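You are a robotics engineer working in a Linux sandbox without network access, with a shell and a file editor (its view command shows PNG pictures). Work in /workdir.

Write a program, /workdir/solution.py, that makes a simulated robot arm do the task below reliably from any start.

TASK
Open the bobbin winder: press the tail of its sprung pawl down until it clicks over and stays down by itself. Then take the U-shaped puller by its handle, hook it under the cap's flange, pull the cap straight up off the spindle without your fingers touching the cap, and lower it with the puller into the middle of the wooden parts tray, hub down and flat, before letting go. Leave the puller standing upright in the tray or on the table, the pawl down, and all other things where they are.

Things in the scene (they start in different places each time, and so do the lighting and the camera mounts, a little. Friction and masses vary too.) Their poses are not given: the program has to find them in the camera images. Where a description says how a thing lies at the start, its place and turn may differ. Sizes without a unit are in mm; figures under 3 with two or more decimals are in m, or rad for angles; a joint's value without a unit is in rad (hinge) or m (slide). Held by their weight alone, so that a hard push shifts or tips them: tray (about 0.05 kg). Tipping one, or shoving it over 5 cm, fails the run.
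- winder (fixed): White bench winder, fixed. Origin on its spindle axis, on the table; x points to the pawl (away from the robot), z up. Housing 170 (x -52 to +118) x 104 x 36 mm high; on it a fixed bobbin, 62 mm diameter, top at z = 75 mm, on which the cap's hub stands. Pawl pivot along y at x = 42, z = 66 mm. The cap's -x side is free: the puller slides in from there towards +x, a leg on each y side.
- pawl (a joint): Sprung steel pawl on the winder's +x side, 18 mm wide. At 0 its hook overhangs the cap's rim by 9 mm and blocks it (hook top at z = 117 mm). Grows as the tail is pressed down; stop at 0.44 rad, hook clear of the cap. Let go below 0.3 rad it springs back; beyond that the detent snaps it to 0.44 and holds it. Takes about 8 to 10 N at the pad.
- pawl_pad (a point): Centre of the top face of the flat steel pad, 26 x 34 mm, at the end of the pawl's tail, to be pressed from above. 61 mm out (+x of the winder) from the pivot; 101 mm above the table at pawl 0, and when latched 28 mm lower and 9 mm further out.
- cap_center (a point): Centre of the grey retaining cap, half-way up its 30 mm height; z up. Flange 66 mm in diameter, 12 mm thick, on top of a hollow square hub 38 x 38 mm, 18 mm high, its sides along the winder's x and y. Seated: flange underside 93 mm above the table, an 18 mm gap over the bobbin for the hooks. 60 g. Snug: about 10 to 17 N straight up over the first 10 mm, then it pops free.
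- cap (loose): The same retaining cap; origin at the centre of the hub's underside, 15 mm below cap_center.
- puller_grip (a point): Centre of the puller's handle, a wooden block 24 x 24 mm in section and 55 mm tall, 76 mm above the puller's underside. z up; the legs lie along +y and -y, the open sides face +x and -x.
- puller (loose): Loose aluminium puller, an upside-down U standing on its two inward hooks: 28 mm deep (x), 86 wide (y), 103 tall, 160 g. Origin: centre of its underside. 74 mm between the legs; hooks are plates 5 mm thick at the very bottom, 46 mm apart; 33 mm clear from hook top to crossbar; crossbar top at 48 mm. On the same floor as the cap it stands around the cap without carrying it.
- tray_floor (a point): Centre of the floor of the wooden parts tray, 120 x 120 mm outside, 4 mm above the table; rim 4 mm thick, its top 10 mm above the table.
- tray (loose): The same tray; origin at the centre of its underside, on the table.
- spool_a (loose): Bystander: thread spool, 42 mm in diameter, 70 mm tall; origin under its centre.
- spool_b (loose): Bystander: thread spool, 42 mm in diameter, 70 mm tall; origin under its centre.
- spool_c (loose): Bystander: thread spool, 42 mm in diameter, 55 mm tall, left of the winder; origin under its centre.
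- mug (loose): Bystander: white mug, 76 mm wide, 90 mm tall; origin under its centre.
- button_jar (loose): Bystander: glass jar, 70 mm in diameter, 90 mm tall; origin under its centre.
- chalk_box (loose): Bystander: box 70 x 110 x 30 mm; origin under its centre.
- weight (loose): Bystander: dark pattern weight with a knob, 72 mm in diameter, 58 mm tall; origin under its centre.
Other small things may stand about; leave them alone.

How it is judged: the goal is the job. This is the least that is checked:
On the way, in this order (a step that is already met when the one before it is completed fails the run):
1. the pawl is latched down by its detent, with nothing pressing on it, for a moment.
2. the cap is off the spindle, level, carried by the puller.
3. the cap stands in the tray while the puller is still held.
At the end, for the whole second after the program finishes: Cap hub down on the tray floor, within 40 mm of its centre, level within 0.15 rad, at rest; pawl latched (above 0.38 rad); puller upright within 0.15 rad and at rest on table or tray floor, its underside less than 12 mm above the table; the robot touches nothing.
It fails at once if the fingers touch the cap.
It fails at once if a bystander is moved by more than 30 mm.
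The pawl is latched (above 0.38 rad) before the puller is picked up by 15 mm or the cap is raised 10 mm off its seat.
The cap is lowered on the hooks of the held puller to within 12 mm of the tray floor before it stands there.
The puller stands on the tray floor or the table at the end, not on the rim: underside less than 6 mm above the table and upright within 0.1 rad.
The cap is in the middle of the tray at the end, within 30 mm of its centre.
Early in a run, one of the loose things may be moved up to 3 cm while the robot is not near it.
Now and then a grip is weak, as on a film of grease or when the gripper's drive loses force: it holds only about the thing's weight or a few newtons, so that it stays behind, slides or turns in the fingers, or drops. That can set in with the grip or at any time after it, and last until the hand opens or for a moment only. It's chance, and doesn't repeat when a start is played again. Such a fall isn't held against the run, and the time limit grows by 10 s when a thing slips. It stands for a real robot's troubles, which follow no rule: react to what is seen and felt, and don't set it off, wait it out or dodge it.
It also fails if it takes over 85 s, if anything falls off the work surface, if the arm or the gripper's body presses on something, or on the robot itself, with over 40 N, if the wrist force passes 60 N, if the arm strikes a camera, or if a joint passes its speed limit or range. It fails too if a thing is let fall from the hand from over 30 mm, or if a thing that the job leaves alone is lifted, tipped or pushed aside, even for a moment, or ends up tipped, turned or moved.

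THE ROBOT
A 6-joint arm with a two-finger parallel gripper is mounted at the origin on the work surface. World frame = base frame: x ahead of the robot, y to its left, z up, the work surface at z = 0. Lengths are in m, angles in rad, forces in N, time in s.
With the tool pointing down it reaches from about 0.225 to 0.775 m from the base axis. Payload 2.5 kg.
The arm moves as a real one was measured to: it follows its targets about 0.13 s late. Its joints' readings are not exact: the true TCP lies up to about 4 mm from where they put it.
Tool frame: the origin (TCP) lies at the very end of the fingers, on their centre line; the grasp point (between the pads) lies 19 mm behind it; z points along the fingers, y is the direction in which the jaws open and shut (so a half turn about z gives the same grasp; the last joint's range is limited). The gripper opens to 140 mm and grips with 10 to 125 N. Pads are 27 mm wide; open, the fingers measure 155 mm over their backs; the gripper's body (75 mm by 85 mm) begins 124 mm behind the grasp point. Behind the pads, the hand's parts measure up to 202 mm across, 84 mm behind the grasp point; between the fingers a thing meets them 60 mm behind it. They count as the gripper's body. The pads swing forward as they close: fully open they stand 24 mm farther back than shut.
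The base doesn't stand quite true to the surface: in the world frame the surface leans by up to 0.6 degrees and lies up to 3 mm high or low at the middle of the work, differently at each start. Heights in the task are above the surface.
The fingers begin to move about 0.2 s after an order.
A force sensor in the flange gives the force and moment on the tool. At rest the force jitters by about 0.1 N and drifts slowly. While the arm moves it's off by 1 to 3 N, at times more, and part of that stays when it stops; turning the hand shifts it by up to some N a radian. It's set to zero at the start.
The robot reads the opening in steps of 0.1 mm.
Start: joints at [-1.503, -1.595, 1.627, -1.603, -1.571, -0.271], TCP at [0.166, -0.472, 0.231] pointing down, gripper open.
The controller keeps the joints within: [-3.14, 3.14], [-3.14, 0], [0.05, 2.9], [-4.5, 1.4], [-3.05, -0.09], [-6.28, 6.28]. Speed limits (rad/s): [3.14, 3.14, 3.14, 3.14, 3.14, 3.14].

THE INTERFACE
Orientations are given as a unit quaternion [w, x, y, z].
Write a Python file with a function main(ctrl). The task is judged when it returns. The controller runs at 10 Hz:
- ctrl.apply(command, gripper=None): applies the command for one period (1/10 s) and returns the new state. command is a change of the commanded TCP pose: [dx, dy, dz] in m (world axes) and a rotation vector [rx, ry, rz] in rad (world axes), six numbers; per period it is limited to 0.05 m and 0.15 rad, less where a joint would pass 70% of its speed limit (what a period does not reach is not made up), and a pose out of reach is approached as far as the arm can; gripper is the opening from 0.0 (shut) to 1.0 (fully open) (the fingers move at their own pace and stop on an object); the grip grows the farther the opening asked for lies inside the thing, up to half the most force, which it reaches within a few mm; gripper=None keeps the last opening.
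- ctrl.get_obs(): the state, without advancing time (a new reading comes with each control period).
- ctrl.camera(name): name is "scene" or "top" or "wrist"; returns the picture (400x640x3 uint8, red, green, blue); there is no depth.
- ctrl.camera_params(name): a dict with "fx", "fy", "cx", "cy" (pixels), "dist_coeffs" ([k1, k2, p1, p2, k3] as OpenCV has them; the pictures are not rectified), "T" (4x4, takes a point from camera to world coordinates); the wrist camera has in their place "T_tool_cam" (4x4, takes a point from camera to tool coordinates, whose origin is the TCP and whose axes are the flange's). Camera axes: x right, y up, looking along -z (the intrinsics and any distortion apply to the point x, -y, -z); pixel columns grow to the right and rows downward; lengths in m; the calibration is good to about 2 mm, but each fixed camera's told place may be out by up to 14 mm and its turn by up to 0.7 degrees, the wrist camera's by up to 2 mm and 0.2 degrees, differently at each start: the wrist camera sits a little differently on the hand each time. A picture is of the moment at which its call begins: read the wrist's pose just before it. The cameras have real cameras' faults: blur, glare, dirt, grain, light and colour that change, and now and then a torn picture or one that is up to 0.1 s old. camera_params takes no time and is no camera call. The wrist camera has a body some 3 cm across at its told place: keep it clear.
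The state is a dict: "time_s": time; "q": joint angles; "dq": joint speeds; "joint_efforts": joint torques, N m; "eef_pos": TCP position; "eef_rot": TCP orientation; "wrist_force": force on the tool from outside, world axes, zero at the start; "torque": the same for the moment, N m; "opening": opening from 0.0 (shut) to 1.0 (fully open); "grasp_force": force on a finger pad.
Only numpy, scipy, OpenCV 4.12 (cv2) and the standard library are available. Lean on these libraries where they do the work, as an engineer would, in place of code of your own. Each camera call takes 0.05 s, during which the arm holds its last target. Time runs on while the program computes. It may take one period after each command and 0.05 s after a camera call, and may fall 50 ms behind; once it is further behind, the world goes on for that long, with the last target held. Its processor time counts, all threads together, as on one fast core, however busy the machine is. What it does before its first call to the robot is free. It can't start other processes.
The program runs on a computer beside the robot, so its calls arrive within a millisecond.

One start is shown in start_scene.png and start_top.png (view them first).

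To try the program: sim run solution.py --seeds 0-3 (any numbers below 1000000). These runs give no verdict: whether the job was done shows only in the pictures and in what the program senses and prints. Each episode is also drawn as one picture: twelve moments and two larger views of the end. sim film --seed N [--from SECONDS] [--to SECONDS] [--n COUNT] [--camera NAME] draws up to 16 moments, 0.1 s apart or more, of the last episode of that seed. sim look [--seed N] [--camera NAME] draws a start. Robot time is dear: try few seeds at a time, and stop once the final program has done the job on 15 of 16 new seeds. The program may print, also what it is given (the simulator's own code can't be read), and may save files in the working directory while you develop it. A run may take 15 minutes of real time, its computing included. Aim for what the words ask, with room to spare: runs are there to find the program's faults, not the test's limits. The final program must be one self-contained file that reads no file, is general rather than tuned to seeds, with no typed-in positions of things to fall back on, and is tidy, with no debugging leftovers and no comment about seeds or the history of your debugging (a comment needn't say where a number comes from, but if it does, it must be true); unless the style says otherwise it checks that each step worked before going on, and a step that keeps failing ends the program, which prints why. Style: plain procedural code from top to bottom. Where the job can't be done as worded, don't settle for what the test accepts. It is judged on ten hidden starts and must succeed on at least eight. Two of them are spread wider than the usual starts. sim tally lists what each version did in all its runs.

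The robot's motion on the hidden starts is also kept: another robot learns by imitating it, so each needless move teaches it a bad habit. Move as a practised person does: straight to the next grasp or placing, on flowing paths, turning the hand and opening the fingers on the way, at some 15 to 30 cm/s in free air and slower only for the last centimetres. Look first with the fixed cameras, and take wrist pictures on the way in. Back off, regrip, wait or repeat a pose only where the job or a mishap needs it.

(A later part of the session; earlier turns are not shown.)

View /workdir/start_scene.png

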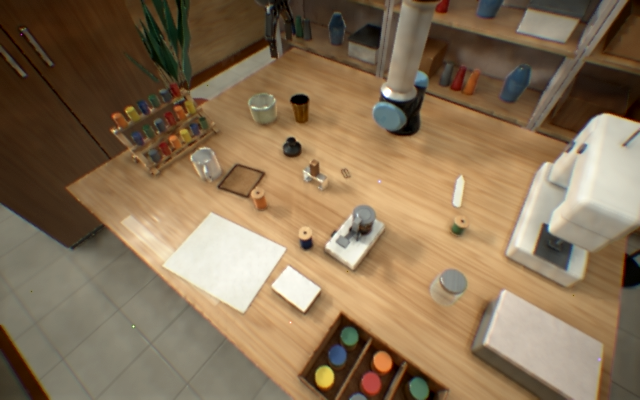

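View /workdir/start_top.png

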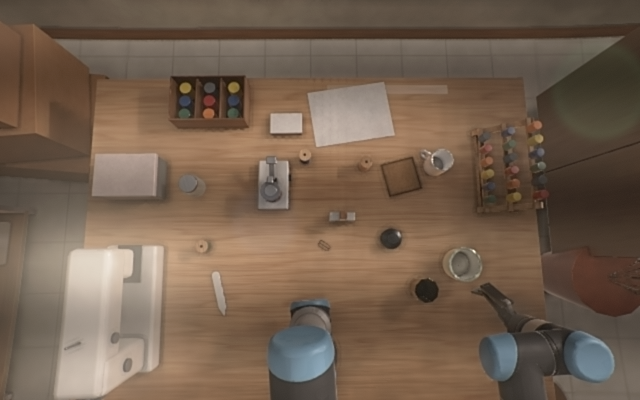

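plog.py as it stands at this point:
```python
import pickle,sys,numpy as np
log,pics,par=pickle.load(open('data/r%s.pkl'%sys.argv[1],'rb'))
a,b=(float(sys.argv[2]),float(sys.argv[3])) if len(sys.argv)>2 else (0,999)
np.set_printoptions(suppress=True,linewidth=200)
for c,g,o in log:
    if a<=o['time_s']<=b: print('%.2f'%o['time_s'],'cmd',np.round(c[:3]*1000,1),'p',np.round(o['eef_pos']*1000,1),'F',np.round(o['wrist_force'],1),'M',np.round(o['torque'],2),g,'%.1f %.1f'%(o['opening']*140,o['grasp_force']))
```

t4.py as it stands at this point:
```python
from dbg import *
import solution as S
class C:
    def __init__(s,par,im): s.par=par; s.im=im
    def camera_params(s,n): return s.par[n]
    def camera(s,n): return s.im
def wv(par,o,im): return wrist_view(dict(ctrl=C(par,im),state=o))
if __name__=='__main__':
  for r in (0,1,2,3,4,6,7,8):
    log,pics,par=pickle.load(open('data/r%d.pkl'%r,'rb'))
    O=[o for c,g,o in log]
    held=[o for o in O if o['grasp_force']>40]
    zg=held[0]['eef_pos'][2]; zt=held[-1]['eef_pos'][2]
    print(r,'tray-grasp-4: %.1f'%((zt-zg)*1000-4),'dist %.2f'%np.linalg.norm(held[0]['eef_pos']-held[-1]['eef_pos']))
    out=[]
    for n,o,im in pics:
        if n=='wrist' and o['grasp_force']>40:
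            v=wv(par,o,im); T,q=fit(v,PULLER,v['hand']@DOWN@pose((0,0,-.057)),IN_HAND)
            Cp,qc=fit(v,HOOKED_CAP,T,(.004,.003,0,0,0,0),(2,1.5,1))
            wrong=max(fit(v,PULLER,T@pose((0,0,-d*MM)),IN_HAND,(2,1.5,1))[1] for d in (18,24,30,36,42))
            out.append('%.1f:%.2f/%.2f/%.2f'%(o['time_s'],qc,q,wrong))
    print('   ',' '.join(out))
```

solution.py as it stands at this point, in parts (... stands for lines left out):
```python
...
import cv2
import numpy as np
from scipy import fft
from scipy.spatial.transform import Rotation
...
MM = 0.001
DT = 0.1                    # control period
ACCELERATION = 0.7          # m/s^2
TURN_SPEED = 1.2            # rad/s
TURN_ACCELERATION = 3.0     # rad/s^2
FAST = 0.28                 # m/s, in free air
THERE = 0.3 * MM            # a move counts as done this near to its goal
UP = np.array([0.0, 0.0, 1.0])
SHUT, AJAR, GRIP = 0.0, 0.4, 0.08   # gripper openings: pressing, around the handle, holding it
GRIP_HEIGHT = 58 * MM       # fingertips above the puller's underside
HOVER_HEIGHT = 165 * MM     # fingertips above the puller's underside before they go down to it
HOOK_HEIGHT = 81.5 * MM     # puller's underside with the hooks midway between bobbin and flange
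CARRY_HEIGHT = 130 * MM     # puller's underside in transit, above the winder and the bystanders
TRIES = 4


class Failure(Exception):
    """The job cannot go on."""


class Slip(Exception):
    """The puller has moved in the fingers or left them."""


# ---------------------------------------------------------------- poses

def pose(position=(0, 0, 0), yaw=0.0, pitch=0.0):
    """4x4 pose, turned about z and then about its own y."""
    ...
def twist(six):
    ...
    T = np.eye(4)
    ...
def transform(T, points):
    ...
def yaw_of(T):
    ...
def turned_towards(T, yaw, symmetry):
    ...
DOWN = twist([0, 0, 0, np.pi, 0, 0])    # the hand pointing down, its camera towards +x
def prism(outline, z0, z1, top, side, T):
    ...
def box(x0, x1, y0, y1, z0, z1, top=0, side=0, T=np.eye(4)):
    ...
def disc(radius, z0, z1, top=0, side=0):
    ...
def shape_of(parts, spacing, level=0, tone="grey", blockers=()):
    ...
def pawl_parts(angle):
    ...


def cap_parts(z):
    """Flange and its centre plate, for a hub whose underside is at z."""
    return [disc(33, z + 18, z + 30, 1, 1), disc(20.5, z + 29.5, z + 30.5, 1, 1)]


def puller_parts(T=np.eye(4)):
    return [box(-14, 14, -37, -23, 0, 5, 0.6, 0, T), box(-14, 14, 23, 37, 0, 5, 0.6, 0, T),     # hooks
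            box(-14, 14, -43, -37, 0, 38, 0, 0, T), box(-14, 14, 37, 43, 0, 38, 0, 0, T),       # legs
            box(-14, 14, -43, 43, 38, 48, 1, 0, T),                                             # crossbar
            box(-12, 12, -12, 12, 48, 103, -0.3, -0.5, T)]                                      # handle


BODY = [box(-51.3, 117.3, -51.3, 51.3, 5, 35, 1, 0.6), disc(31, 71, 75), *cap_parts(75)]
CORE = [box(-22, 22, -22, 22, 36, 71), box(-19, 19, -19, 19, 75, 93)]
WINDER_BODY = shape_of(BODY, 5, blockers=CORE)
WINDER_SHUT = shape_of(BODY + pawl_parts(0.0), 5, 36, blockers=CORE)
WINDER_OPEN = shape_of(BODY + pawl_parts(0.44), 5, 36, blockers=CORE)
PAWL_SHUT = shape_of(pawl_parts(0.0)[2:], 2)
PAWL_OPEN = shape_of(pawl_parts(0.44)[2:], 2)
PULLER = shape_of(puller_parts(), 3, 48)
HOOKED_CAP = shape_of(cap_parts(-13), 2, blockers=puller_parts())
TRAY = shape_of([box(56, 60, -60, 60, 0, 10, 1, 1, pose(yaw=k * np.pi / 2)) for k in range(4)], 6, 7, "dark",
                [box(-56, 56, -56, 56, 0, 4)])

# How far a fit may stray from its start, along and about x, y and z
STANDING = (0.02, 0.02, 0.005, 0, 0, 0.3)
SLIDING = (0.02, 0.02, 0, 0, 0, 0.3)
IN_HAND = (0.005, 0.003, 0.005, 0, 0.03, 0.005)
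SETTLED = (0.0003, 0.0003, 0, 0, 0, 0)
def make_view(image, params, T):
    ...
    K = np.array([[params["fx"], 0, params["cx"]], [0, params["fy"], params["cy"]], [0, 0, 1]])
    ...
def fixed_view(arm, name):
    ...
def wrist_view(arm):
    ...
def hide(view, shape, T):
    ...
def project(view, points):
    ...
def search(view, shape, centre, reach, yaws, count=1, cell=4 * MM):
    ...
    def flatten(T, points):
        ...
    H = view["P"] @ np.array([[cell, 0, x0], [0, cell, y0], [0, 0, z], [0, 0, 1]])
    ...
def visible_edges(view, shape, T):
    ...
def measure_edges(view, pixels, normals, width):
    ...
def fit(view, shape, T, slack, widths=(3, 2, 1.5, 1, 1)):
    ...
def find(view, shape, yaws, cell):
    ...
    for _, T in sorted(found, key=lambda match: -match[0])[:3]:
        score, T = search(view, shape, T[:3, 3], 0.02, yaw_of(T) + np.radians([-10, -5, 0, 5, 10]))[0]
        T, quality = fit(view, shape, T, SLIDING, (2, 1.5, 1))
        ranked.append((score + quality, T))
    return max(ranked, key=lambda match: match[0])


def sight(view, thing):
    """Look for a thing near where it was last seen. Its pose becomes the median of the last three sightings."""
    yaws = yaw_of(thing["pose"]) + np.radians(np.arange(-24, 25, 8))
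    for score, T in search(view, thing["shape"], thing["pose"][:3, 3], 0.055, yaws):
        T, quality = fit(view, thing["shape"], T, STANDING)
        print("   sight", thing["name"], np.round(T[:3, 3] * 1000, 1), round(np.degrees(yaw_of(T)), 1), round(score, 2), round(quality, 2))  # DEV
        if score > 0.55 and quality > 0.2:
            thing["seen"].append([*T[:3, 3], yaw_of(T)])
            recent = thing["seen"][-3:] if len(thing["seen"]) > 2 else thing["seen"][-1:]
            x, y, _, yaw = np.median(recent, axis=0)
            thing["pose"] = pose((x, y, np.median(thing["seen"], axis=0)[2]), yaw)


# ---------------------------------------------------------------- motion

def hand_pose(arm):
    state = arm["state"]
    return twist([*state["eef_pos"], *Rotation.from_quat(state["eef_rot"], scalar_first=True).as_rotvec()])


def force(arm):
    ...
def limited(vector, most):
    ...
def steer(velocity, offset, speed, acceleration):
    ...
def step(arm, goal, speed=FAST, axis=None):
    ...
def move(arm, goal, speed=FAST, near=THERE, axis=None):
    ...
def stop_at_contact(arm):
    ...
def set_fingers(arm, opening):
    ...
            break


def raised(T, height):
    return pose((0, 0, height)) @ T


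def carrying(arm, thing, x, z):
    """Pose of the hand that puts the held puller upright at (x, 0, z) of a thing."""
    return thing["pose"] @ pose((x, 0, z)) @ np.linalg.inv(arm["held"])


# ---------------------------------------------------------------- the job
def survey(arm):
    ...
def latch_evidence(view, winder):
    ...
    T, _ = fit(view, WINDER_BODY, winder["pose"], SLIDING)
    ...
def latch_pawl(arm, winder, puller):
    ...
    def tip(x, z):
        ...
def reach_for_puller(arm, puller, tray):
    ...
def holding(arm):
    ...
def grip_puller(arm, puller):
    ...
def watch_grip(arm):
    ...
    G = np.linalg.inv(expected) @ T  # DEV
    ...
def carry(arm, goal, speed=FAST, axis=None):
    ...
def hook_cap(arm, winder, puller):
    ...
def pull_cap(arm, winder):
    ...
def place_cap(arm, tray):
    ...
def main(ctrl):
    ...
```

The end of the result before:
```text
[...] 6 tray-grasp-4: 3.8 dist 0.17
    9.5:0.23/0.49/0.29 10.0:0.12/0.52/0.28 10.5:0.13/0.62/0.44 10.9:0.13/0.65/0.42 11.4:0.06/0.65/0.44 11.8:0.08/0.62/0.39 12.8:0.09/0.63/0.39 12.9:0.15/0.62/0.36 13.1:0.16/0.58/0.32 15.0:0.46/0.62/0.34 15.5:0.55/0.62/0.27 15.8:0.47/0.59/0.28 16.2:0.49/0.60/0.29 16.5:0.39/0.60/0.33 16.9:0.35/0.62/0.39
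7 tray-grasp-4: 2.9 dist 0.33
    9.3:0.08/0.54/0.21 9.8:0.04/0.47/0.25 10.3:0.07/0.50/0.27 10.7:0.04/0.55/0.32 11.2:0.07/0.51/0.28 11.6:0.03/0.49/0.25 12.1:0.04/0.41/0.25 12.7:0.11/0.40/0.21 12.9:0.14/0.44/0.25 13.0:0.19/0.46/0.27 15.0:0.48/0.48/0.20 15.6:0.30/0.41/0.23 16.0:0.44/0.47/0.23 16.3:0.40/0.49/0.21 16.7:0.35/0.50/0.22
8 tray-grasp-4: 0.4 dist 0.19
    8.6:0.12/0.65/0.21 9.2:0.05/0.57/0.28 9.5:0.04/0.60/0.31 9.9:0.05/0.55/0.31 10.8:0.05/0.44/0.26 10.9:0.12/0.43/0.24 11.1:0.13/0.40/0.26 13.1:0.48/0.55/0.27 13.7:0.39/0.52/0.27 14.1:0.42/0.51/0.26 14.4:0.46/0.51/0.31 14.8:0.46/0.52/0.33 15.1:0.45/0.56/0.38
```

```bash
cd /workdir; cp solution.py v2.py; python3 - <<'E'
s=open('solution.py').read()
head=s[:s.index('def carrying(')]
a=head.index('def sight('); b=head.index('# ---------------------------------------------------------------- motion')
head=head[:a]+'''def sight(view, thing):
    """Look for a thing near where it was last seen. Its pose becomes the median of the last three sightings."""
    yaws = yaw_of(thing["pose"]) + np.radians(np.arange(-24, 25, 8))
    for score, T in search(view, thing["shape"], thing["pose"][:3, 3], 0.055, yaws):
        T, quality = fit(view, thing["shape"], T, thing["slack"])
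        print("   sight", thing["name"], np.round(T[:3, 3] * 1000, 1), round(np.degrees(yaw_of(T)), 1), round(score, 2), round(quality, 2))  # DEV
        if score > 0.6 and quality > 0.18:
            thing["seen"].append([*T[:3, 3], yaw_of(T)])
            x, y, z, yaw = np.median(thing["seen"][-3:] if len(thing["seen"]) > 2 else thing["seen"][-1:], axis=0)
            thing["pose"] = pose((x, y, z), yaw)


'''+head[b:]
head=head.replace('''def puller_parts(T=np.eye(4)):
    return [box(-14, 14, -37, -23, 0, 5, 0.6, 0, T), box(-14, 14, 23, 37, 0, 5, 0.6, 0, T),     # hooks
            box(-14, 14, -43, -37, 0, 38, 0, 0, T), box(-14, 14, 37, 43, 0, 38, 0, 0, T),       # legs''','''def puller_parts(T=np.eye(4)):
    return [box(-14, 14, -37, -23, 0, 5, 0.6, 0, T), box(-14, 14, 23, 37, 0, 5, 0.6, 0, T),     # hooks
            box(-14, 14, -43, -37, 0, 38, 1, 0, T), box(-14, 14, 37, 43, 0, 38, 1, 0, T),       # legs''')
head=head.replace('''HOOKED_CAP = shape_of(cap_parts(-13), 2, blockers=puller_parts())
''','''TOPPLED = pose((-50 * MM, 0, 14 * MM), pitch=np.pi / 2)     # the puller on its face, handle towards +x
LYING_PULLER = shape_of(puller_parts(TOPPLED), 3, 28)
HOOKED_CAP = shape_of(cap_parts(-13), 2, blockers=puller_parts())
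STANDING_CAP = shape_of(cap_parts(0), 2, blockers=puller_parts())
''')
head=head.replace('''class Slip(Exception):
    """The puller has moved in the fingers or left them."""''','''class Mishap(Exception):
    """A step with the puller went wrong, and calls for a new grip."""''')
head=head.replace("TRIES = 4","SEAT_HEIGHT = 75 * MM       # top of the bobbin\nTRAY_FLOOR = 4 * MM\nTRIES = 4")
body='''def carry(arm, spot, x, z, speed=FAST, axis=None):
    """One period towards holding the puller upright at (x, 0, z) of a spot; returns the distance left."""
    left = step(arm, spot @ pose((x, 0, z)) @ np.linalg.inv(arm["held"]), speed, axis)
    if not holding(arm):
        raise Mishap("the puller left the fingers")
    return left


# ---------------------------------------------------------------- the grip

def holding(arm):
    return abs(arm["state"]["opening"] * 140 - 23) < 5


def grip_is_weak(arm):
    return arm["state"]["grasp_force"] < 30


def puller_in(arm, spot):
    """Where the held puller's underside is, in a spot's frame."""
    return (np.linalg.inv(spot) @ arm["target"] @ arm["held"])[:3, 3]


def grip_puller(arm, puller):
    """Close on the handle and measure where the puller sits in the hand."""
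    set_fingers(arm, GRIP)
    if not holding(arm):
        raise Mishap("the fingers missed the handle")
    arm.update(held=DOWN @ pose((0, 0, puller["pose"][2, 3] - arm["target"][2, 3])), holds=[], slid=False)
    watch_grip(arm)
    puller["pose"] = arm["target"] @ arm["held"]


def watch_grip(arm):
    """Follow the puller's place in the hand; returns the wrist picture and how clearly it shows the puller."""
    view = wrist_view(arm)
    expected = view["hand"] @ arm["held"]
    T, quality = fit(view, PULLER, expected, IN_HAND)
    if quality < 0.7 * arm["clarity"]:
        starts = [expected @ pose((0, 0, -drop * MM)) for drop in range(7, 43, 7)]
        start, _ = max((fit(view, PULLER, S, LOOSE, (3, 1.5)) for S in starts), key=lambda match: match[1])
        lower, better = fit(view, PULLER, start, LOOSE)
        if better > 1.2 * quality + 0.05:
            T, quality = lower, better
    arm["clarity"] = 0.7 * arm["clarity"] + 0.3 * quality
    held = np.linalg.inv(view["hand"]) @ T
    G = np.linalg.inv(expected) @ T  # DEV
    print("   hand", arm["state"]["time_s"], np.round(G[:3, 3] * 1000, 1), np.round(Rotation.from_matrix(G[:3, :3]).as_rotvec(True), 1), round(quality, 2), arm["state"]["grasp_force"])  # DEV
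    if quality < 0.2:
        return view, quality
    if arm["holds"] and np.linalg.norm(held[:3, 3] - arm["held"][:3, 3]) > 5 * MM:
        arm.update(held=held, holds=[held[:3, 3]], slid=True)
    else:
        arm["holds"].append(held[:3, 3])
        arm["held"][:3, 3] = np.median(arm["holds"][-5:], axis=0)
    return view, quality


def set_down(arm, spot):
    """Lower the puller until it stands on a spot, ever slower as it nears it, and open the fingers."""
    rest, sunk = force(arm)[2], 8 * MM
    left = puller_in(arm, spot)[2] + sunk
    while left > THERE:
        left = carry(arm, spot, 0, -sunk, np.clip(3.5 * (left - sunk - 2 * MM), 0.012, 0.2), UP)
        if left > sunk + 0.02:
            rest = 0.5 * (rest + force(arm)[2])
        if force(arm)[2] - rest > 6:
            print("   touch", np.round((np.linalg.inv(spot) @ hand_pose(arm) @ arm["held"])[:3, 3] * 1000, 1))  # DEV
            stop_at_contact(arm)
            break
    set_fingers(arm, AJAR)


# ---------------------------------------------------------------- the steps of the job

def survey(arm):
    """Rough poses of the winder, the puller and the tray."""
    things, view = [], fixed_view(arm, "top")
    for name, shape, slack, yaws, cell in (("winder", WINDER_SHUT, STANDING, np.arange(-60, 61, 12), 7 * MM),
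                                           ("puller", PULLER, STANDING, np.arange(-90, 90, 15), 4 * MM),
                                           ("tray", TRAY, SLIDING, np.arange(-45, 45, 9), 5 * MM)):
        for _ in range(TRIES):
            score, T = find(view, shape, np.radians(yaws), cell)
            print("survey", name, np.round(T[:3, 3] * 1000, 1), round(np.degrees(yaw_of(T)), 1), round(score, 2))  # DEV
            if score > 0.95:
                break
            step(arm, arm["target"].copy())
            view = fixed_view(arm, "top")
        else:
            raise Failure(f"the {name} is not to be seen")
        things.append(dict(name=name, shape=shape, slack=slack, pose=T, seen=[]))
    return things


def make_sure_of(arm, thing):
    """If no picture on the way in showed a thing, look at it from straight above."""
    if thing["seen"]:
        return
    above = thing["pose"] @ pose((-0.08, 0, 0.2)) @ DOWN
    move(arm, above)
    for _ in range(TRIES):
        step(arm, above)
        sight(wrist_view(arm), thing)
    if not thing["seen"]:
        raise Failure(f"the wrist camera does not find the {thing['name']}")


def latch_evidence(view, winder):
    """Positive if the picture shows the pawl latched, negative if it shows it shut."""
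    T, _ = fit(view, WINDER_BODY, winder["pose"], SLIDING)
    latched, shut = (fit(view, shape, T, SETTLED, (1, 1))[1] for shape in (PAWL_OPEN, PAWL_SHUT))
    print("   pawl", round(latched, 2), round(shut, 2))  # DEV
    return latched - shut


def latch_pawl(arm, winder, puller):
    """Press the pad along its arc with the shut fingertips, and check the pawl while leaving for the puller."""
    def tip(x, z):
        return winder["pose"] @ pose((x * MM, 0, z * MM)) @ DOWN

    for attempt in range(TRIES):
        arm["fingers"] = SHUT
        while (left := step(arm, tip(95, 155))) > 0.035:
            if 0.06 < left < 0.25 and arm["ticks"] % 2 == 0:
                sight(wrist_view(arm), winder)
        if not winder["seen"]:
            make_sure_of(arm, winder)
            move(arm, tip(95, 155), near=0.035)
        move(arm, tip(100, 108), 0.12, 0.003, UP)
        rest, speed = force(arm)[2], 0.045
        while (left := step(arm, tip(111, 81 - 2 * attempt), speed)) > THERE:
            speed = 0.045 if left > 0.01 else 0.025
            if force(arm)[2] - rest > 18:
                stop_at_contact(arm)
                break
        arm["fingers"] = AJAR
        step(arm, arm["target"].copy())
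        move(arm, tip(111, 165), FAST, 0.04, UP)
        evidence = 0.0
        for _ in range(2):
            step(arm, raised(puller["pose"], HOVER_HEIGHT) @ DOWN)
            evidence += latch_evidence(wrist_view(arm), winder)
        if evidence > 0:
            winder["shape"] = WINDER_OPEN
            return
        print("The pawl sprang back.")
    raise Failure("the pawl does not stay down")


def reach_for_puller(arm, puller):
    """Bring the open fingers down around the handle."""
    arm["fingers"] = AJAR
    while (left := step(arm, raised(puller["pose"], HOVER_HEIGHT) @ DOWN)) > 0.035:
        if left < 0.16 and arm["ticks"] % 2 == 0:
            sight(wrist_view(arm), puller)
    if not puller["seen"]:
        make_sure_of(arm, puller)
        move(arm, raised(puller["pose"], HOVER_HEIGHT) @ DOWN, near=0.02)
    while (left := step(arm, raised(puller["pose"], GRIP_HEIGHT) @ DOWN, 0.15, UP)) > THERE:
        if 0.045 < left < 0.09:
            sight(wrist_view(arm), puller)


def lift_puller(arm, spot):
    """Straight up, until the puller is clear of its neighbours."""
    while carry(arm, spot, 0, CARRY_HEIGHT, FAST, UP) > 0.05:
        if grip_is_weak(arm):
            raise Mishap("the grip went weak")
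    watch_grip(arm)
    if arm["slid"]:
        raise Mishap("the puller slid in the fingers")


def bring_to_winder(arm, winder):
    """Carry the puller to the winder's free side and lower its hooks to the gap."""
    while carry(arm, winder["pose"], -0.085, CARRY_HEIGHT) > 0.04:
        if arm["ticks"] % 4 == 0:
            watch_grip(arm)
        if arm["slid"]:
            raise Mishap("the puller slid in the fingers")
    while carry(arm, winder["pose"], -0.08, HOOK_HEIGHT, 0.15, UP) > 0.008:
        pass


def hook_cap(arm, winder):
    """Line up on the cap and slide the hooks under its flange; if they are blocked, try at another height."""
    for lift in (0, 3.5 * MM, -3.5 * MM):
        winder["seen"] = []
        while carry(arm, winder["pose"], -0.04, HOOK_HEIGHT + lift, 0.07, winder["pose"][:3, 0]) > 0.016:
            view, _ = watch_grip(arm)
            hide(view, PULLER, view["hand"] @ arm["held"])
            sight(view, winder)
        if arm["slid"]:
            raise Mishap("the puller slid in the fingers")
        rest = force(arm)
        while np.linalg.norm(force(arm) - rest) < 7:
            if carry(arm, winder["pose"], 0, HOOK_HEIGHT + lift, 0.06, winder["pose"][:3, 0]) < THERE:
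                return
        print("The hooks were blocked.")
        stop_at_contact(arm)
        while carry(arm, winder["pose"], -0.08, HOOK_HEIGHT + lift, 0.1, winder["pose"][:3, 0]) > THERE:
            pass
    raise Mishap("the hooks do not go under the flange")


def pull_cap(arm, winder):
    """Slowly up through the snug fit, then clear of the spindle and the pawl."""
    rest = force(arm)[2]
    while carry(arm, winder["pose"], 0, HOOK_HEIGHT + 0.024, 0.03, UP) > 0.002:
        print("   pull", round(((np.linalg.inv(winder["pose"]) @ hand_pose(arm) @ arm["held"])[2, 3] - HOOK_HEIGHT) * 1000, 1), round(rest - force(arm)[2], 1))  # DEV
        if grip_is_weak(arm):
            raise Mishap("the grip went weak")
        if rest - force(arm)[2] > 30:
            stop_at_contact(arm)
            raise Failure("the cap does not come free")
    watch_grip(arm)
    if arm["slid"]:
        raise Mishap("the puller slid in the fingers")
    while carry(arm, winder["pose"], 0, CARRY_HEIGHT + 0.015, 0.18, UP) > 0.015:
        pass


def bring_to_tray(arm, tray):
    """Carry the cap to above the tray, keeping an eye on the grip, the cap and the tray."""
    tray["pose"] = turned_towards(tray["pose"], yaw_of(arm["target"] @ DOWN), np.pi / 2)
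    cap_seen, start, left = [], arm["ticks"], np.inf
    while left > 0.04:
        if (arm["ticks"] - start) % 3 == 0:
            view, clarity = watch_grip(arm)
            held = view["hand"] @ arm["held"]
            cap_seen.append(fit(view, HOOKED_CAP, held, NESTED)[1] > 0.5 * clarity)
            print("   cap", cap_seen[-1])  # DEV
            if len(cap_seen) > 2 and not any(cap_seen[-3:]):
                raise Failure("the cap is not on the hooks")
            if left < 0.35:
                hide(view, HOOKED_CAP, held)
                sight(view, tray)
        left = carry(arm, tray["pose"], 0, CARRY_HEIGHT + 0.005, 0.25)
    if not tray["seen"]:
        make_sure_of(arm, tray)
        while carry(arm, tray["pose"], 0, CARRY_HEIGHT, 0.2) > 0.02:
            pass


def check_result(arm, floor):
    """Take the hand up off the handle, and see that puller and cap stand in the middle of the tray."""
    clear = raised(arm["target"], 0.08)
    move(arm, clear, 0.2)
    for _ in range(TRIES):
        step(arm, clear)
        view = wrist_view(arm)
        T, clarity = fit(view, PULLER, floor, STANDING)
        cap, cap_clarity = fit(view, STANDING_CAP, T, NESTED)
        print("   end", np.round((np.linalg.inv(floor) @ T)[:3, 3] * 1000, 1), round(clarity, 2), np.round((np.linalg.inv(floor) @ cap)[:3, 3] * 1000, 1), round(cap_clarity, 2))  # DEV
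        if clarity > 0.25 and cap_clarity > 0.15:
            return
    raise Failure("the cap and the puller are not seen standing in the tray")


# ---------------------------------------------------------------- after a mishap

def put_back(arm, puller):
    """Stand the puller, which is still in the fingers, on its last support and take a new hold."""
    spot = puller["pose"]
    if np.linalg.norm(puller_in(arm, spot)[:2]) > 0.02:
        here = arm["target"] @ arm["held"]
        here = pose((*here[:2, 3], 0), yaw_of(here))
        while carry(arm, here, 0, CARRY_HEIGHT, 0.15, UP) > 0.01:
            pass
        while carry(arm, spot, 0, CARRY_HEIGHT) > 0.03:
            if arm["ticks"] % 3 == 0:
                watch_grip(arm)
    set_down(arm, spot)
    T, quality = fit(wrist_view(arm), PULLER, spot, SLIDING)
    if quality < 0.2:
        raise Mishap("the puller does not stand where it was put")
    puller["pose"] = T
    move(arm, raised(T, GRIP_HEIGHT) @ DOWN, 0.08)


def find_dropped(arm, winder, puller):
    """Look down at where the puller was lost; returns its shape (standing or lying) and its pose."""
    lost = hand_pose(arm) @ DOWN
    arm["fingers"] = AJAR
    move(arm, raised(arm["target"], max(0.0, 0.2 - arm["target"][2, 3])), 0.2, 0.02, UP)
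    centre = np.r_[lost[:2, 3], arm["table"]]
    seat = raised(winder["pose"], SEAT_HEIGHT)
    for back in (0.04, 0.12):
        lookout = pose((*centre[:2], 0.22), yaw_of(lost)) @ pose((-back, 0, 0)) @ DOWN
        move(arm, lookout, 0.2)
        step(arm, lookout)
        view = wrist_view(arm)
        starts = [(PULLER, seat @ pose((x * MM, 0, 0))) for x in (-12, -6, 0, 6)]
        for shape, yaws in ((PULLER, np.arange(0, 180, 10)), (LYING_PULLER, np.arange(0, 360, 10))):
            starts += [(shape, T) for _, T in search(view, shape, centre, 0.15, np.radians(yaws), 4)]
        fits = [(shape, *fit(view, shape, T, STANDING)) for shape, T in starts]
        shape, T, quality = max(fits, key=lambda match: match[2])
        print("   dropped", [(s is PULLER, np.round(T[:3, 3] * 1000), round(np.degrees(yaw_of(T))), round(q, 2)) for s, T, q in fits])  # DEV
        if quality > 0.33:
            return shape, T
    raise Failure("the dropped puller is not to be seen standing or lying flat")


def retrieve(arm, winder, puller):
    """Get the open fingers around the handle again."""
    if holding(arm) and "held" in arm:
        try:
            return put_back(arm, puller)
        except Mishap as mishap:
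            print(f"Then {mishap}.")
    shape, T = find_dropped(arm, winder, puller)
    if shape is LYING_PULLER:
        raise Failure("lying")
    puller["pose"] = turned_towards(T, yaw_of(winder["pose"]), np.pi)
    move(arm, raised(puller["pose"], HOVER_HEIGHT - 0.02) @ DOWN, 0.2, 0.015)
    move(arm, raised(puller["pose"], GRIP_HEIGHT) @ DOWN, 0.12, axis=UP)


# ---------------------------------------------------------------- the job

def move_cap(arm, winder, puller, tray):
    """From open fingers around the handle, wherever the puller stands, to the cap set down in the tray."""
    grip_puller(arm, puller)
    seat = raised(winder["pose"], SEAT_HEIGHT)
    if np.linalg.norm(puller_in(arm, seat)) < 0.03:
        while carry(arm, winder["pose"], 0, HOOK_HEIGHT - 0.002, 0.04) > THERE:
            pass
        arm["cap_off"] = False
    else:
        if "table" not in arm:
            arm["table"] = tray["pose"][2, 3] = puller["pose"][2, 3]
        lift_puller(arm, puller["pose"])
        if not arm["cap_off"]:
            bring_to_winder(arm, winder)
            hook_cap(arm, winder)
    if not arm["cap_off"]:
        puller["pose"] = raised(winder["pose"], SEAT_HEIGHT)
        pull_cap(arm, winder)
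        arm["cap_off"] = True
    bring_to_tray(arm, tray)
    set_down(arm, raised(tray["pose"], TRAY_FLOOR))


def main(ctrl):
    arm = dict(ctrl=ctrl, state=ctrl.get_obs(), velocity=np.zeros(3), spin=np.zeros(3), fingers=1.0, ticks=0,
               clarity=0.4, cap_off=False)
    arm["target"] = hand_pose(arm)
    try:
        winder, puller, tray = survey(arm)
        puller["pose"] = turned_towards(puller["pose"], yaw_of(winder["pose"]), np.pi)
        latch_pawl(arm, winder, puller)
        reach_for_puller(arm, puller)
        for _ in range(TRIES):
            try:
                move_cap(arm, winder, puller, tray)
                break
            except Mishap as mishap:
                print(f"At {arm['state']['time_s']:.1f} s {mishap}; taking a new grip.")
                retrieve(arm, winder, puller)
        else:
            raise Failure("the puller cannot be held")
        check_result(arm, raised(tray["pose"], TRAY_FLOOR))
        print("Done: the pawl is latched, and the cap and the puller stand in the tray.")
    except Failure as failure:
        print(f"Stopped: {failure}.")
'''
head=head.replace("SETTLED =","LOOSE = (0.01, 0.002, 0.01, 0, 0.1, 0)\nNESTED = (0.006, 0.003, 0, 0, 0, 0)\nSETTLED =")
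open('solution.py','w').write(head+body)
E
cat > mkdev.sh <<'E'
#!/bin/bash
# dev.py = solution + recorder; $1 = python expr (s, o) that triggers a forced fault, $2 = opening, $3 = ticks
cat solution.py > dev.py
cat >> dev.py <<F

import pickle, os, sys
_main = main
def _in(name):
    f=sys._getframe()
    while f:
        if f.f_code.co_name==name: return True
        f=f.f_back
    return False
class _Rec:
    def __init__(s, c): s.c=c; s.log=[]; s.pics=[]; s.n={}; s.fault=None; s.params={n:c.camera_params(n) for n in ('top','scene','wrist')}
    def at(s,name,k):
        if _in(name): s.n[name]=s.n.get(name,0)+1
        return s.n.get(name,0)==k
    def get_obs(s): return s.c.get_obs()
    def camera_params(s,n): return s.c.camera_params(n)
    def apply(s,cmd,g=None):
        if s.fault is None and (${1:-False}): s.fault=${3:-3}; print('FAULT',s.c.get_obs()['time_s'])
        if s.fault: s.fault-=1; g=${2:-0.19}
        o=s.c.apply(cmd,g); s.log.append((np.array(cmd),g,o)); return o
    def camera(s,n):
        o=s.c.get_obs(); im=s.c.camera(n); s.pics.append((n,o,im)); return im
def main(ctrl):
    r=_Rec(ctrl)
    try: _main(r)
    finally:
        k=len([f for f in os.listdir('data') if f.startswith('r')])
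        pickle.dump((r.log,r.pics,r.params),open('data/r%d.pkl'%k,'wb')); print('saved r%d'%k)
F
E
./mkdev.sh "s.at('bring_to_winder',5)"; sim run dev.py --seeds 9-11 > o1.txt;  grep -v "cap T\|pull " o1.txt
```

```text
seed 9: ran (12.02 s, 0.22 s of it while the program computed)
  peaks (forces smoothed over 0.04 s; joint_speed as a share of its limit): {'wrist_N': 7.14, 'joint_speed': 0.42}
  printed:
    survey winder [587.   90.8   0. ] 10.6 1.59
    survey puller [601.6 -83.6   0. ] 43.6 1.37
    survey tray [ 428.6 -262.9    0. ] 0.2 1.57
       sight winder [576.3  89.3  -0. ] 11.1 0.92 0.26
       sight winder [576.5  89.1  -0.9] 10.9 0.93 0.28
       sight winder [576.5  88.6  -1.7] 11.1 0.91 0.36
       pawl 0.47 0.18
       pawl 0.51 0.19
       sight puller [ 6.551e+02 -3.520e+01 -1.000e-01] 22.2 0.46 0.09
       sight puller [574.4 -69.   -0.9] 38.1 0.61 0.34
       sight puller [577.  -67.8  -2.8] 43.7 0.83 0.43
       sight puller [576.9 -68.2  -4.7] 43.5 0.84 0.5
       sight puller [576.9 -68.3  -4.4] 43.6 0.83 0.44
       hand 7.6333 [-0.4 -0.7  1. ] [-0.  -0.2 -0. ] 0.47 61.24521017074585
       hand 8.1833 [0.6 0.1 1.4] [-0.  -0.7 -0. ] 0.49 60.97573399543762
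       hand 8.3333 [0.5 0.  0.8] [-0.  -0.7 -0. ] 0.54 60.9763240814209
    FAULT 8.6833
       hand 8.7833 [ 0.5 -0.3  1.2] [-0.  -0.4 -0. ] 0.58 60.94971299171448
    At 9.3 s the puller left the fingers; taking a new grip.
       dropped [(True, array([561.,  85.,  74.]), 12, 0.15), (True, array([573.,  87.,  74.]), 14, 0.14), (True, array([573.,  87.,  74.]), 14, 0.14), (True, array([583.,  89.,  74.]), 14, 0.14), (True, array([461.,   2.,  -4.]), 65, 0.27), (True, array([595., -13.,  -3.]), 105, 0.06), (True, array([600.,  25.,  -3.]), 43, 0.13), (True, array([411.,  33.,  -4.]), 53, 0.15), (False, array([425., -35.,  -2.]), -139, 0.58), (False, array([489., -40.,  -4.]), -51, 0.23), (False, array([468.,   2.,  -1.]), 41, 0.39), (False, array([624., -52.,  -3.]), -164, 0.09)]
    Stopped: lying.
    saved r10
seed 10: ran (24.8 s, 0.15 s of it while the program computed)
  peaks (forces smoothed over 0.04 s; joint_speed as a share of its limit): {'wrist_N': 14.42, 'joint_speed': 0.57}
  printed:
    survey winder [527.5 168.2   0. ] -14.1 1.63
    survey puller [457.  -42.4   0. ] 40.9 1.42
    survey tray [ 573.7 -204.7    0. ] 10.4 1.63
       sight winder [528.2 174.5   2.4] -13.7 0.9 0.31
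       sight winder [528.1 173.4   2. ] -13.8 0.92 0.32
       sight winder [527.8 173.2   1.9] -13.8 0.87 0.38
       pawl 0.48 0.19
       pawl 0.54 0.18
       sight puller [422.4  -9.6  -0. ] 15.7 0.31 0.09
       sight puller [ 4.532e+02 -4.510e+01 -1.000e-01] 38.2 0.6 0.44
       sight puller [455.3 -43.6  -1.7] 42.3 0.91 0.67
       sight puller [455.4 -43.7  -3. ] 42.3 0.93 0.68
       sight puller [455.8 -44.   -2.8] 42.3 0.93 0.67
       sight puller [455.8 -43.8  -2.1] 42.1 0.94 0.67
       sight puller [454.9 -44.8  -1.5] 42.7 0.88 0.51
       sight puller [454.4 -45.1  -3.2] 42.5 0.89 0.55
       sight puller [454.6 -45.2  -2.6] 42.3 0.88 0.62
       hand 9.5333 [0.5 1.2 3.9] [ 0.  -0.4  0. ] 0.54 60.69626569747925
       hand 10.0833 [ 0.2 -0.1  1. ] [-0.  -0.3  0. ] 0.62 60.84095120429993
       hand 10.5333 [ 0.3 -0.2  0.6] [-0.  -0.3  0. ] 0.66 60.850417613983154
    FAULT 10.5833
       hand 10.9833 [ -3.7   0.6 -22.4] [-0.   7.2 -0. ] 0.17 0.0
    At 11.1 s the puller left the fingers; taking a new grip.
       dropped [(True, array([513., 174.,  77.]), -12, 0.08), (True, array([524., 180.,  77.]), -11, 0.16), (True, array([524., 171.,  77.]), -13, 0.08), (True, array([536., 169.,  77.]), -13, 0.07), (True, array([458.,  54.,  -1.]), 9, 0.62), (True, array([429.,  68.,   1.]), 114, 0.2), (True, array([430., 102.,   1.]), 50, 0.13), (True, array([468., 112.,   2.]), 155, 0.13), (False, array([473.,  55.,   2.]), 8, 0.19), (False, array([455., 106.,   1.]), 165, 0.12), (False, array([441.,  50.,   1.]), -169, 0.13), (False, array([571., 214.,   2.]), 66, 0.18)]
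       hand 14.45 [0.2 1.4 2.7] [ 0.  -0.5  0. ] 0.6 60.76274514198303
       hand 15.0 [ 0.2 -0.   1. ] [-0.  -0.3  0. ] 0.48 60.840232372283936
       hand 15.25 [ 0.1 -0.1  0.7] [-0.  -0.3  0. ] 0.63 60.84543585777283
       hand 16.2 [-0.2 -0.2  0.3] [ 0.  -0.7  0. ] 0.48 60.85920453071594
       sight winder [5.278e+02 1.727e+02 5.000e-01] -13.6 0.94 0.68
       hand 16.35 [ 0.1 -0.2 -0. ] [ 0.  -0.5  0. ] 0.49 60.85748791694641
       sight winder [527.8 172.7   1. ] -13.6 0.96 0.69
       hand 16.5 [ 0.1 -0.1  0.1] [ 0.  -0.4  0. ] 0.47 60.85811734199524
       sight winder [528.  172.6   1.4] -13.7 0.95 0.69
       hand 18.35 [-0.8 -0.3 -0.5] [ 0.  -0.4 -0. ] 0.5 61.1771821975708
       hand 18.6 [-0.2 -0.1  0.5] [ 0.  -0.7 -0. ] 0.46 61.50063514709473
       hand 18.95 [-0.6 -0.   0.3] [ 0.  -0.2 -0. ] 0.48 61.503270864486694
       hand 19.3 [-0.1 -0.1 -0.1] [ 0.  -0.7 -0. ] 0.52 61.535561084747314
       sight tray [ 567.1 -193.1    1.3] 11.9 0.9 0.46
       hand 19.65 [ 0.2 -0.   0.2] [-0.  -0.3  0. ] 0.56 61.58163070678711
       sight tray [ 565.6 -194.     1.3] 11.3 0.91 0.5
       hand 20.0 [0.2 0.  0.1] [-0.  -0.1  0. ] 0.58 61.5910005569458
       sight tray [ 564.9 -194.9    1.3] 11.3 0.93 0.46
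       touch [ 0.1 -0.2  0.1]
       end [-0.1 -0.  -1.7] 0.55 [-1.4  0.3 -1.7] 0.53
    Done: the pawl is latched, and the cap and the puller stand in the tray.
    saved r11
seed 11: ran (12.05 s, 0.25 s of it while the program computed)
  peaks (forces smoothed over 0.04 s; joint_speed as a share of its limit): {'wrist_N': 8.22, 'joint_speed': 0.26}
  printed:
    survey winder [410.5 275.1   0. ] -18.0 1.49
    survey puller [536.1 -62.9   0. ] -22.8 1.2
    survey tray [ 547.6 -393.3    0. ] -4.0 1.27
       sight winder [424.6 282.5  -3.9] -17.8 0.86 0.41
       sight winder [424.2 283.3  -5. ] -18.4 0.88 0.4
       sight winder [424.6 280.7  -3. ] -18.7 0.89 0.37
       sight winder [423.5 281.8  -5.9] -18.3 0.71 0.36
       pawl 0.54 0.18
       pawl 0.54 0.19
       sight puller [557.2 -83.9  -3.3] -20.4 0.83 0.43
       sight puller [556.4 -83.1  -3.8] -23.2 0.8 0.38
       sight puller [557.7 -81.   -4.2] -25.5 0.78 0.24
       sight puller [557.4 -81.4  -2.7] -24.1 0.86 0.35
       sight puller [557.1 -81.1  -3.5] -23.6 0.87 0.49
       sight puller [557.  -81.2  -3.3] -23.7 0.88 0.47
       hand 8.2667 [ 0.5 -1.1  0.4] [ 0.  -0.8 -0. ] 0.54 61.278830766677856
       hand 8.8167 [-0.6 -0.1  0.7] [ 0.  -0.6  0. ] 0.45 60.83489656448364
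       hand 9.2667 [ 0.1 -0.   0.7] [-0.  -0.8 -0. ] 0.49 60.84597587585449
    FAULT 9.3167
       hand 9.7167 [ -9.2   0.1 -27.6] [-0.  13.9  0. ] 0.24 0.0
    At 9.7 s the puller slid in the fingers; taking a new grip.
    Then the puller left the fingers.
       dropped [(True, array([414., 287.,  70.]), -22, 0.15), (True, array([415., 284.,  70.]), -21, 0.18), (True, array([423., 281.,  70.]), -21, 0.14), (True, array([430., 278.,  71.]), -20, 0.15), (True, array([372.,  53.,  -3.]), 158, 0.12), (True, array([591.,  -8.,  -3.]), 72, 0.11), (True, array([423.,  57.,  -3.]), 67, 0.31), (True, array([602., -36.,  -3.]), 120, 0.09), (False, array([427.,  23.,  -3.]), 159, 0.56), (False, array([475.,   4.,  -3.]), -22, 0.36), (False, array([486.,  49.,  -3.]), 70, 0.19), (False, array([473., 202.,  -3.]), -109, 0.16)]
    Stopped: lying.
    saved r9
seed 9 drawn, picture: /workdir/pics/film_15_9.png
seed 10 drawn, picture: /workdir/pics/film_15_10.png
seed 11 drawn, picture: /workdir/pics/film_15_11.png
3 run
```

```bash
cd /workdir; python3 -c "
import cv2,numpy as np
cv2.imwrite('v.png',np.vstack([cv2.imread('pics/film_15_%d.png'%s)[675:] for s in (9,10,11)]))"; python3 plog.py 11 5 10.2 | cut -c1-70
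```

View /workdir/v.png

```text
5.08 cmd [-4.1 -4.4 15.5] p [635.6 146.4 138.4] F [ 1.  -1.7 -0.8] M [
5.23 cmd [-8.1 -8.6 11.5] p [631.5 142.1 158. ] F [ 0.3 -1.5 -0.8] M [
5.38 cmd [-11.9 -12.6   7.3] p [623.5 133.6 170.1] F [ 2.4 -0.8 -1.4] 
5.48 cmd [-15.6 -16.5   2.8] p [613.8 123.3 176.1] F [ 0.8 -0.8  0.2] 
5.58 cmd [-19.1 -20.2  -2.1] p [599.7 108.  179.7] F [ 0.8 -0.2  0.7] 
5.68 cmd [-19.2 -20.3  -2.3] p [582.1  89.2 179.5] F [ 1.9 -2.   0.4] 
5.78 cmd [-19.2 -20.3  -2.3] p [563.3  69.2 177.7] F [ 1.6 -1.5 -1.6] 
5.93 cmd [-19.2 -20.3  -2.3] p [540.1  44.9 175.1] F [ 2.2 -0.3  1. ] 
6.03 cmd [-19.2 -20.3  -2.3] p [524.   27.8 173.2] F [2.2 0.7 1.4] M [
6.18 cmd [-16.4 -17.4  -1.9] p [502.    4.7 170.6] F [ 1.1 -2.7 -1.1] 
6.28 cmd [-12.6 -13.3  -1.5] p [488.4  -9.7 168.9] F [ 1.8 -4.3 -0.9] 
6.38 cmd [-16.4 -15.7   3.9] p [474.5 -24.1 168. ] F [ 2.1 -1.8 -1.2] 
6.48 cmd [-19.5 -17.3   9.8] p [458.7 -39.4 171. ] F [ 2.5 -1.8 -0.8] 
6.58 cmd [-15.6 -13.9   7.8] p [441.1 -55.8 178.4] F [ 0.7 -0.8 -0.9] 
6.68 cmd [-11.7 -10.4   5.9] p [425.2 -70.1 186.1] F [ 3.  -3.2 -0.7] 
6.78 cmd [-7.8 -6.9  3.9] p [412.5 -81.2 192.4] F [ 0.4 -2.7  0.9] M [
6.88 cmd [-3.8 -3.4  1.9] p [403.6 -88.9 196.7] F [ 1.8 -1.5  0.3] M [
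6.98 cmd [0. 0. 0.] p [398.7 -93.2 199.2] F [ 1.5 -1.9 -0.6] M [-0.01 
7.13 cmd [0. 0. 0.] p [396.8 -94.7 200. ] F [ 1.9 -2.2 -0.4] M [0.06 0
7.28 cmd [0. 0. 0.] p [396.6 -94.8 200.1] F [ 2.  -2.2 -0.2] M [0.06 0
7.43 cmd [0. 0. 0.] p [396.5 -94.8 200. ] F [ 2.  -2.  -0.2] M [0.05 0
7.58 cmd [ 4.8  4.1 -3. ] p [397.2 -94.3 199.6] F [ 0.8 -2.  -0.1] M [
7.68 cmd [ 9.6  8.2 -6.1] p [401.2 -91.  197.2] F [ 2.1 -3.4  0.6] M [
7.78 cmd [14.3 12.3 -9.1] p [409.6 -84.  192. ] F [ 0.9 -2.5  1. ] M [
7.88 cmd [13.5 11.6 -8.6] p [422.  -73.6 184.2] F [-0.3 -3.4  0.8] M [
7.98 cmd [ 9.7  8.3 -6.2] p [434.6 -62.5 175.9] F [ 1.5 -3.8  0.1] M [
8.08 cmd [  6.1   5.2 -13.2] p [445.1 -53.5 168.1] F [ 1.8 -1.4  1.1] 
8.18 cmd [  1.3   1.1 -15. ] p [452.  -47.5 156.6] F [ 1.3 -1.   2.3] 
8.33 cmd [  0.   -0.1 -15. ] p [455.3 -44.3 139.5] F [ 0.8 -1.7  1.5] 
8.48 cmd [ -0.9  -0.9 -15. ] p [455.7 -44.2 124.4] F [ 2.  -2.4  1.8] 
8.63 cmd [ -0.3  -0.3 -15. ] p [455.1 -44.8 109.4] F [ 0.2 -2.   2.3] 
8.73 cmd [  0.   0. -15.] p [455.  -45.1  97.1] F [ 1.3 -1.8  0.2] M [
8.83 cmd [  0.    0.  -13.6] p [454.8 -45.2  82.8] F [ 0.9 -1.  -0.8] 
8.93 cmd [ 0.  0. -8.] p [454.7 -45.2  69.6] F [ 0.6 -2.1 -0.4] M [0.0
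9.03 cmd [ 0.   0.  -1.7] p [454.5 -45.1  60.6] F [ 1.9 -2.  -0.2] M [
9.13 cmd [0. 0. 0.] p [454.5 -45.1  56.8] F [ 1.6 -2.4 -0.5] M [0.06 0
9.23 cmd [0. 0. 0.] p [454.5 -45.1  55.7] F [ 1.5 -2.9 -0.1] M [0.07 0
9.33 cmd [0. 0. 0.] p [454.6 -45.2  55.5] F [ 1.5 -2.8 -1. ] M [0.1  0
9.43 cmd [0. 0. 0.] p [454.8 -45.2  55.7] F [ 1.  -2.3  3.2] M [0.3  0
9.53 cmd [0. 0. 0.] p [454.8 -45.2  55.7] F [ 1.1 -2.2  3.3] M [0.32 0
9.68 cmd [0. 0. 7.] p [454.5 -45.1  56.4] F [ 1.5 -1.7 -3. ] M [0.07 0
9.78 cmd [ 0.  0. 14.] p [454.3 -45.   61.8] F [ 1.  -2.9 -3.5] M [0.0
9.88 cmd [ 0.  0. 21.] p [454.4 -45.1  74. ] F [-0.1 -2.  -3.8] M [0.0
9.98 cmd [ 0.  0. 28.] p [454.6 -45.2  93. ] F [ 0.4 -2.2 -4.3] M [0.0
10.08 cmd [ 0.   0.  23.3] p [455.  -45.3 117.7] F [-0.  -4.4 -2.4] M
```

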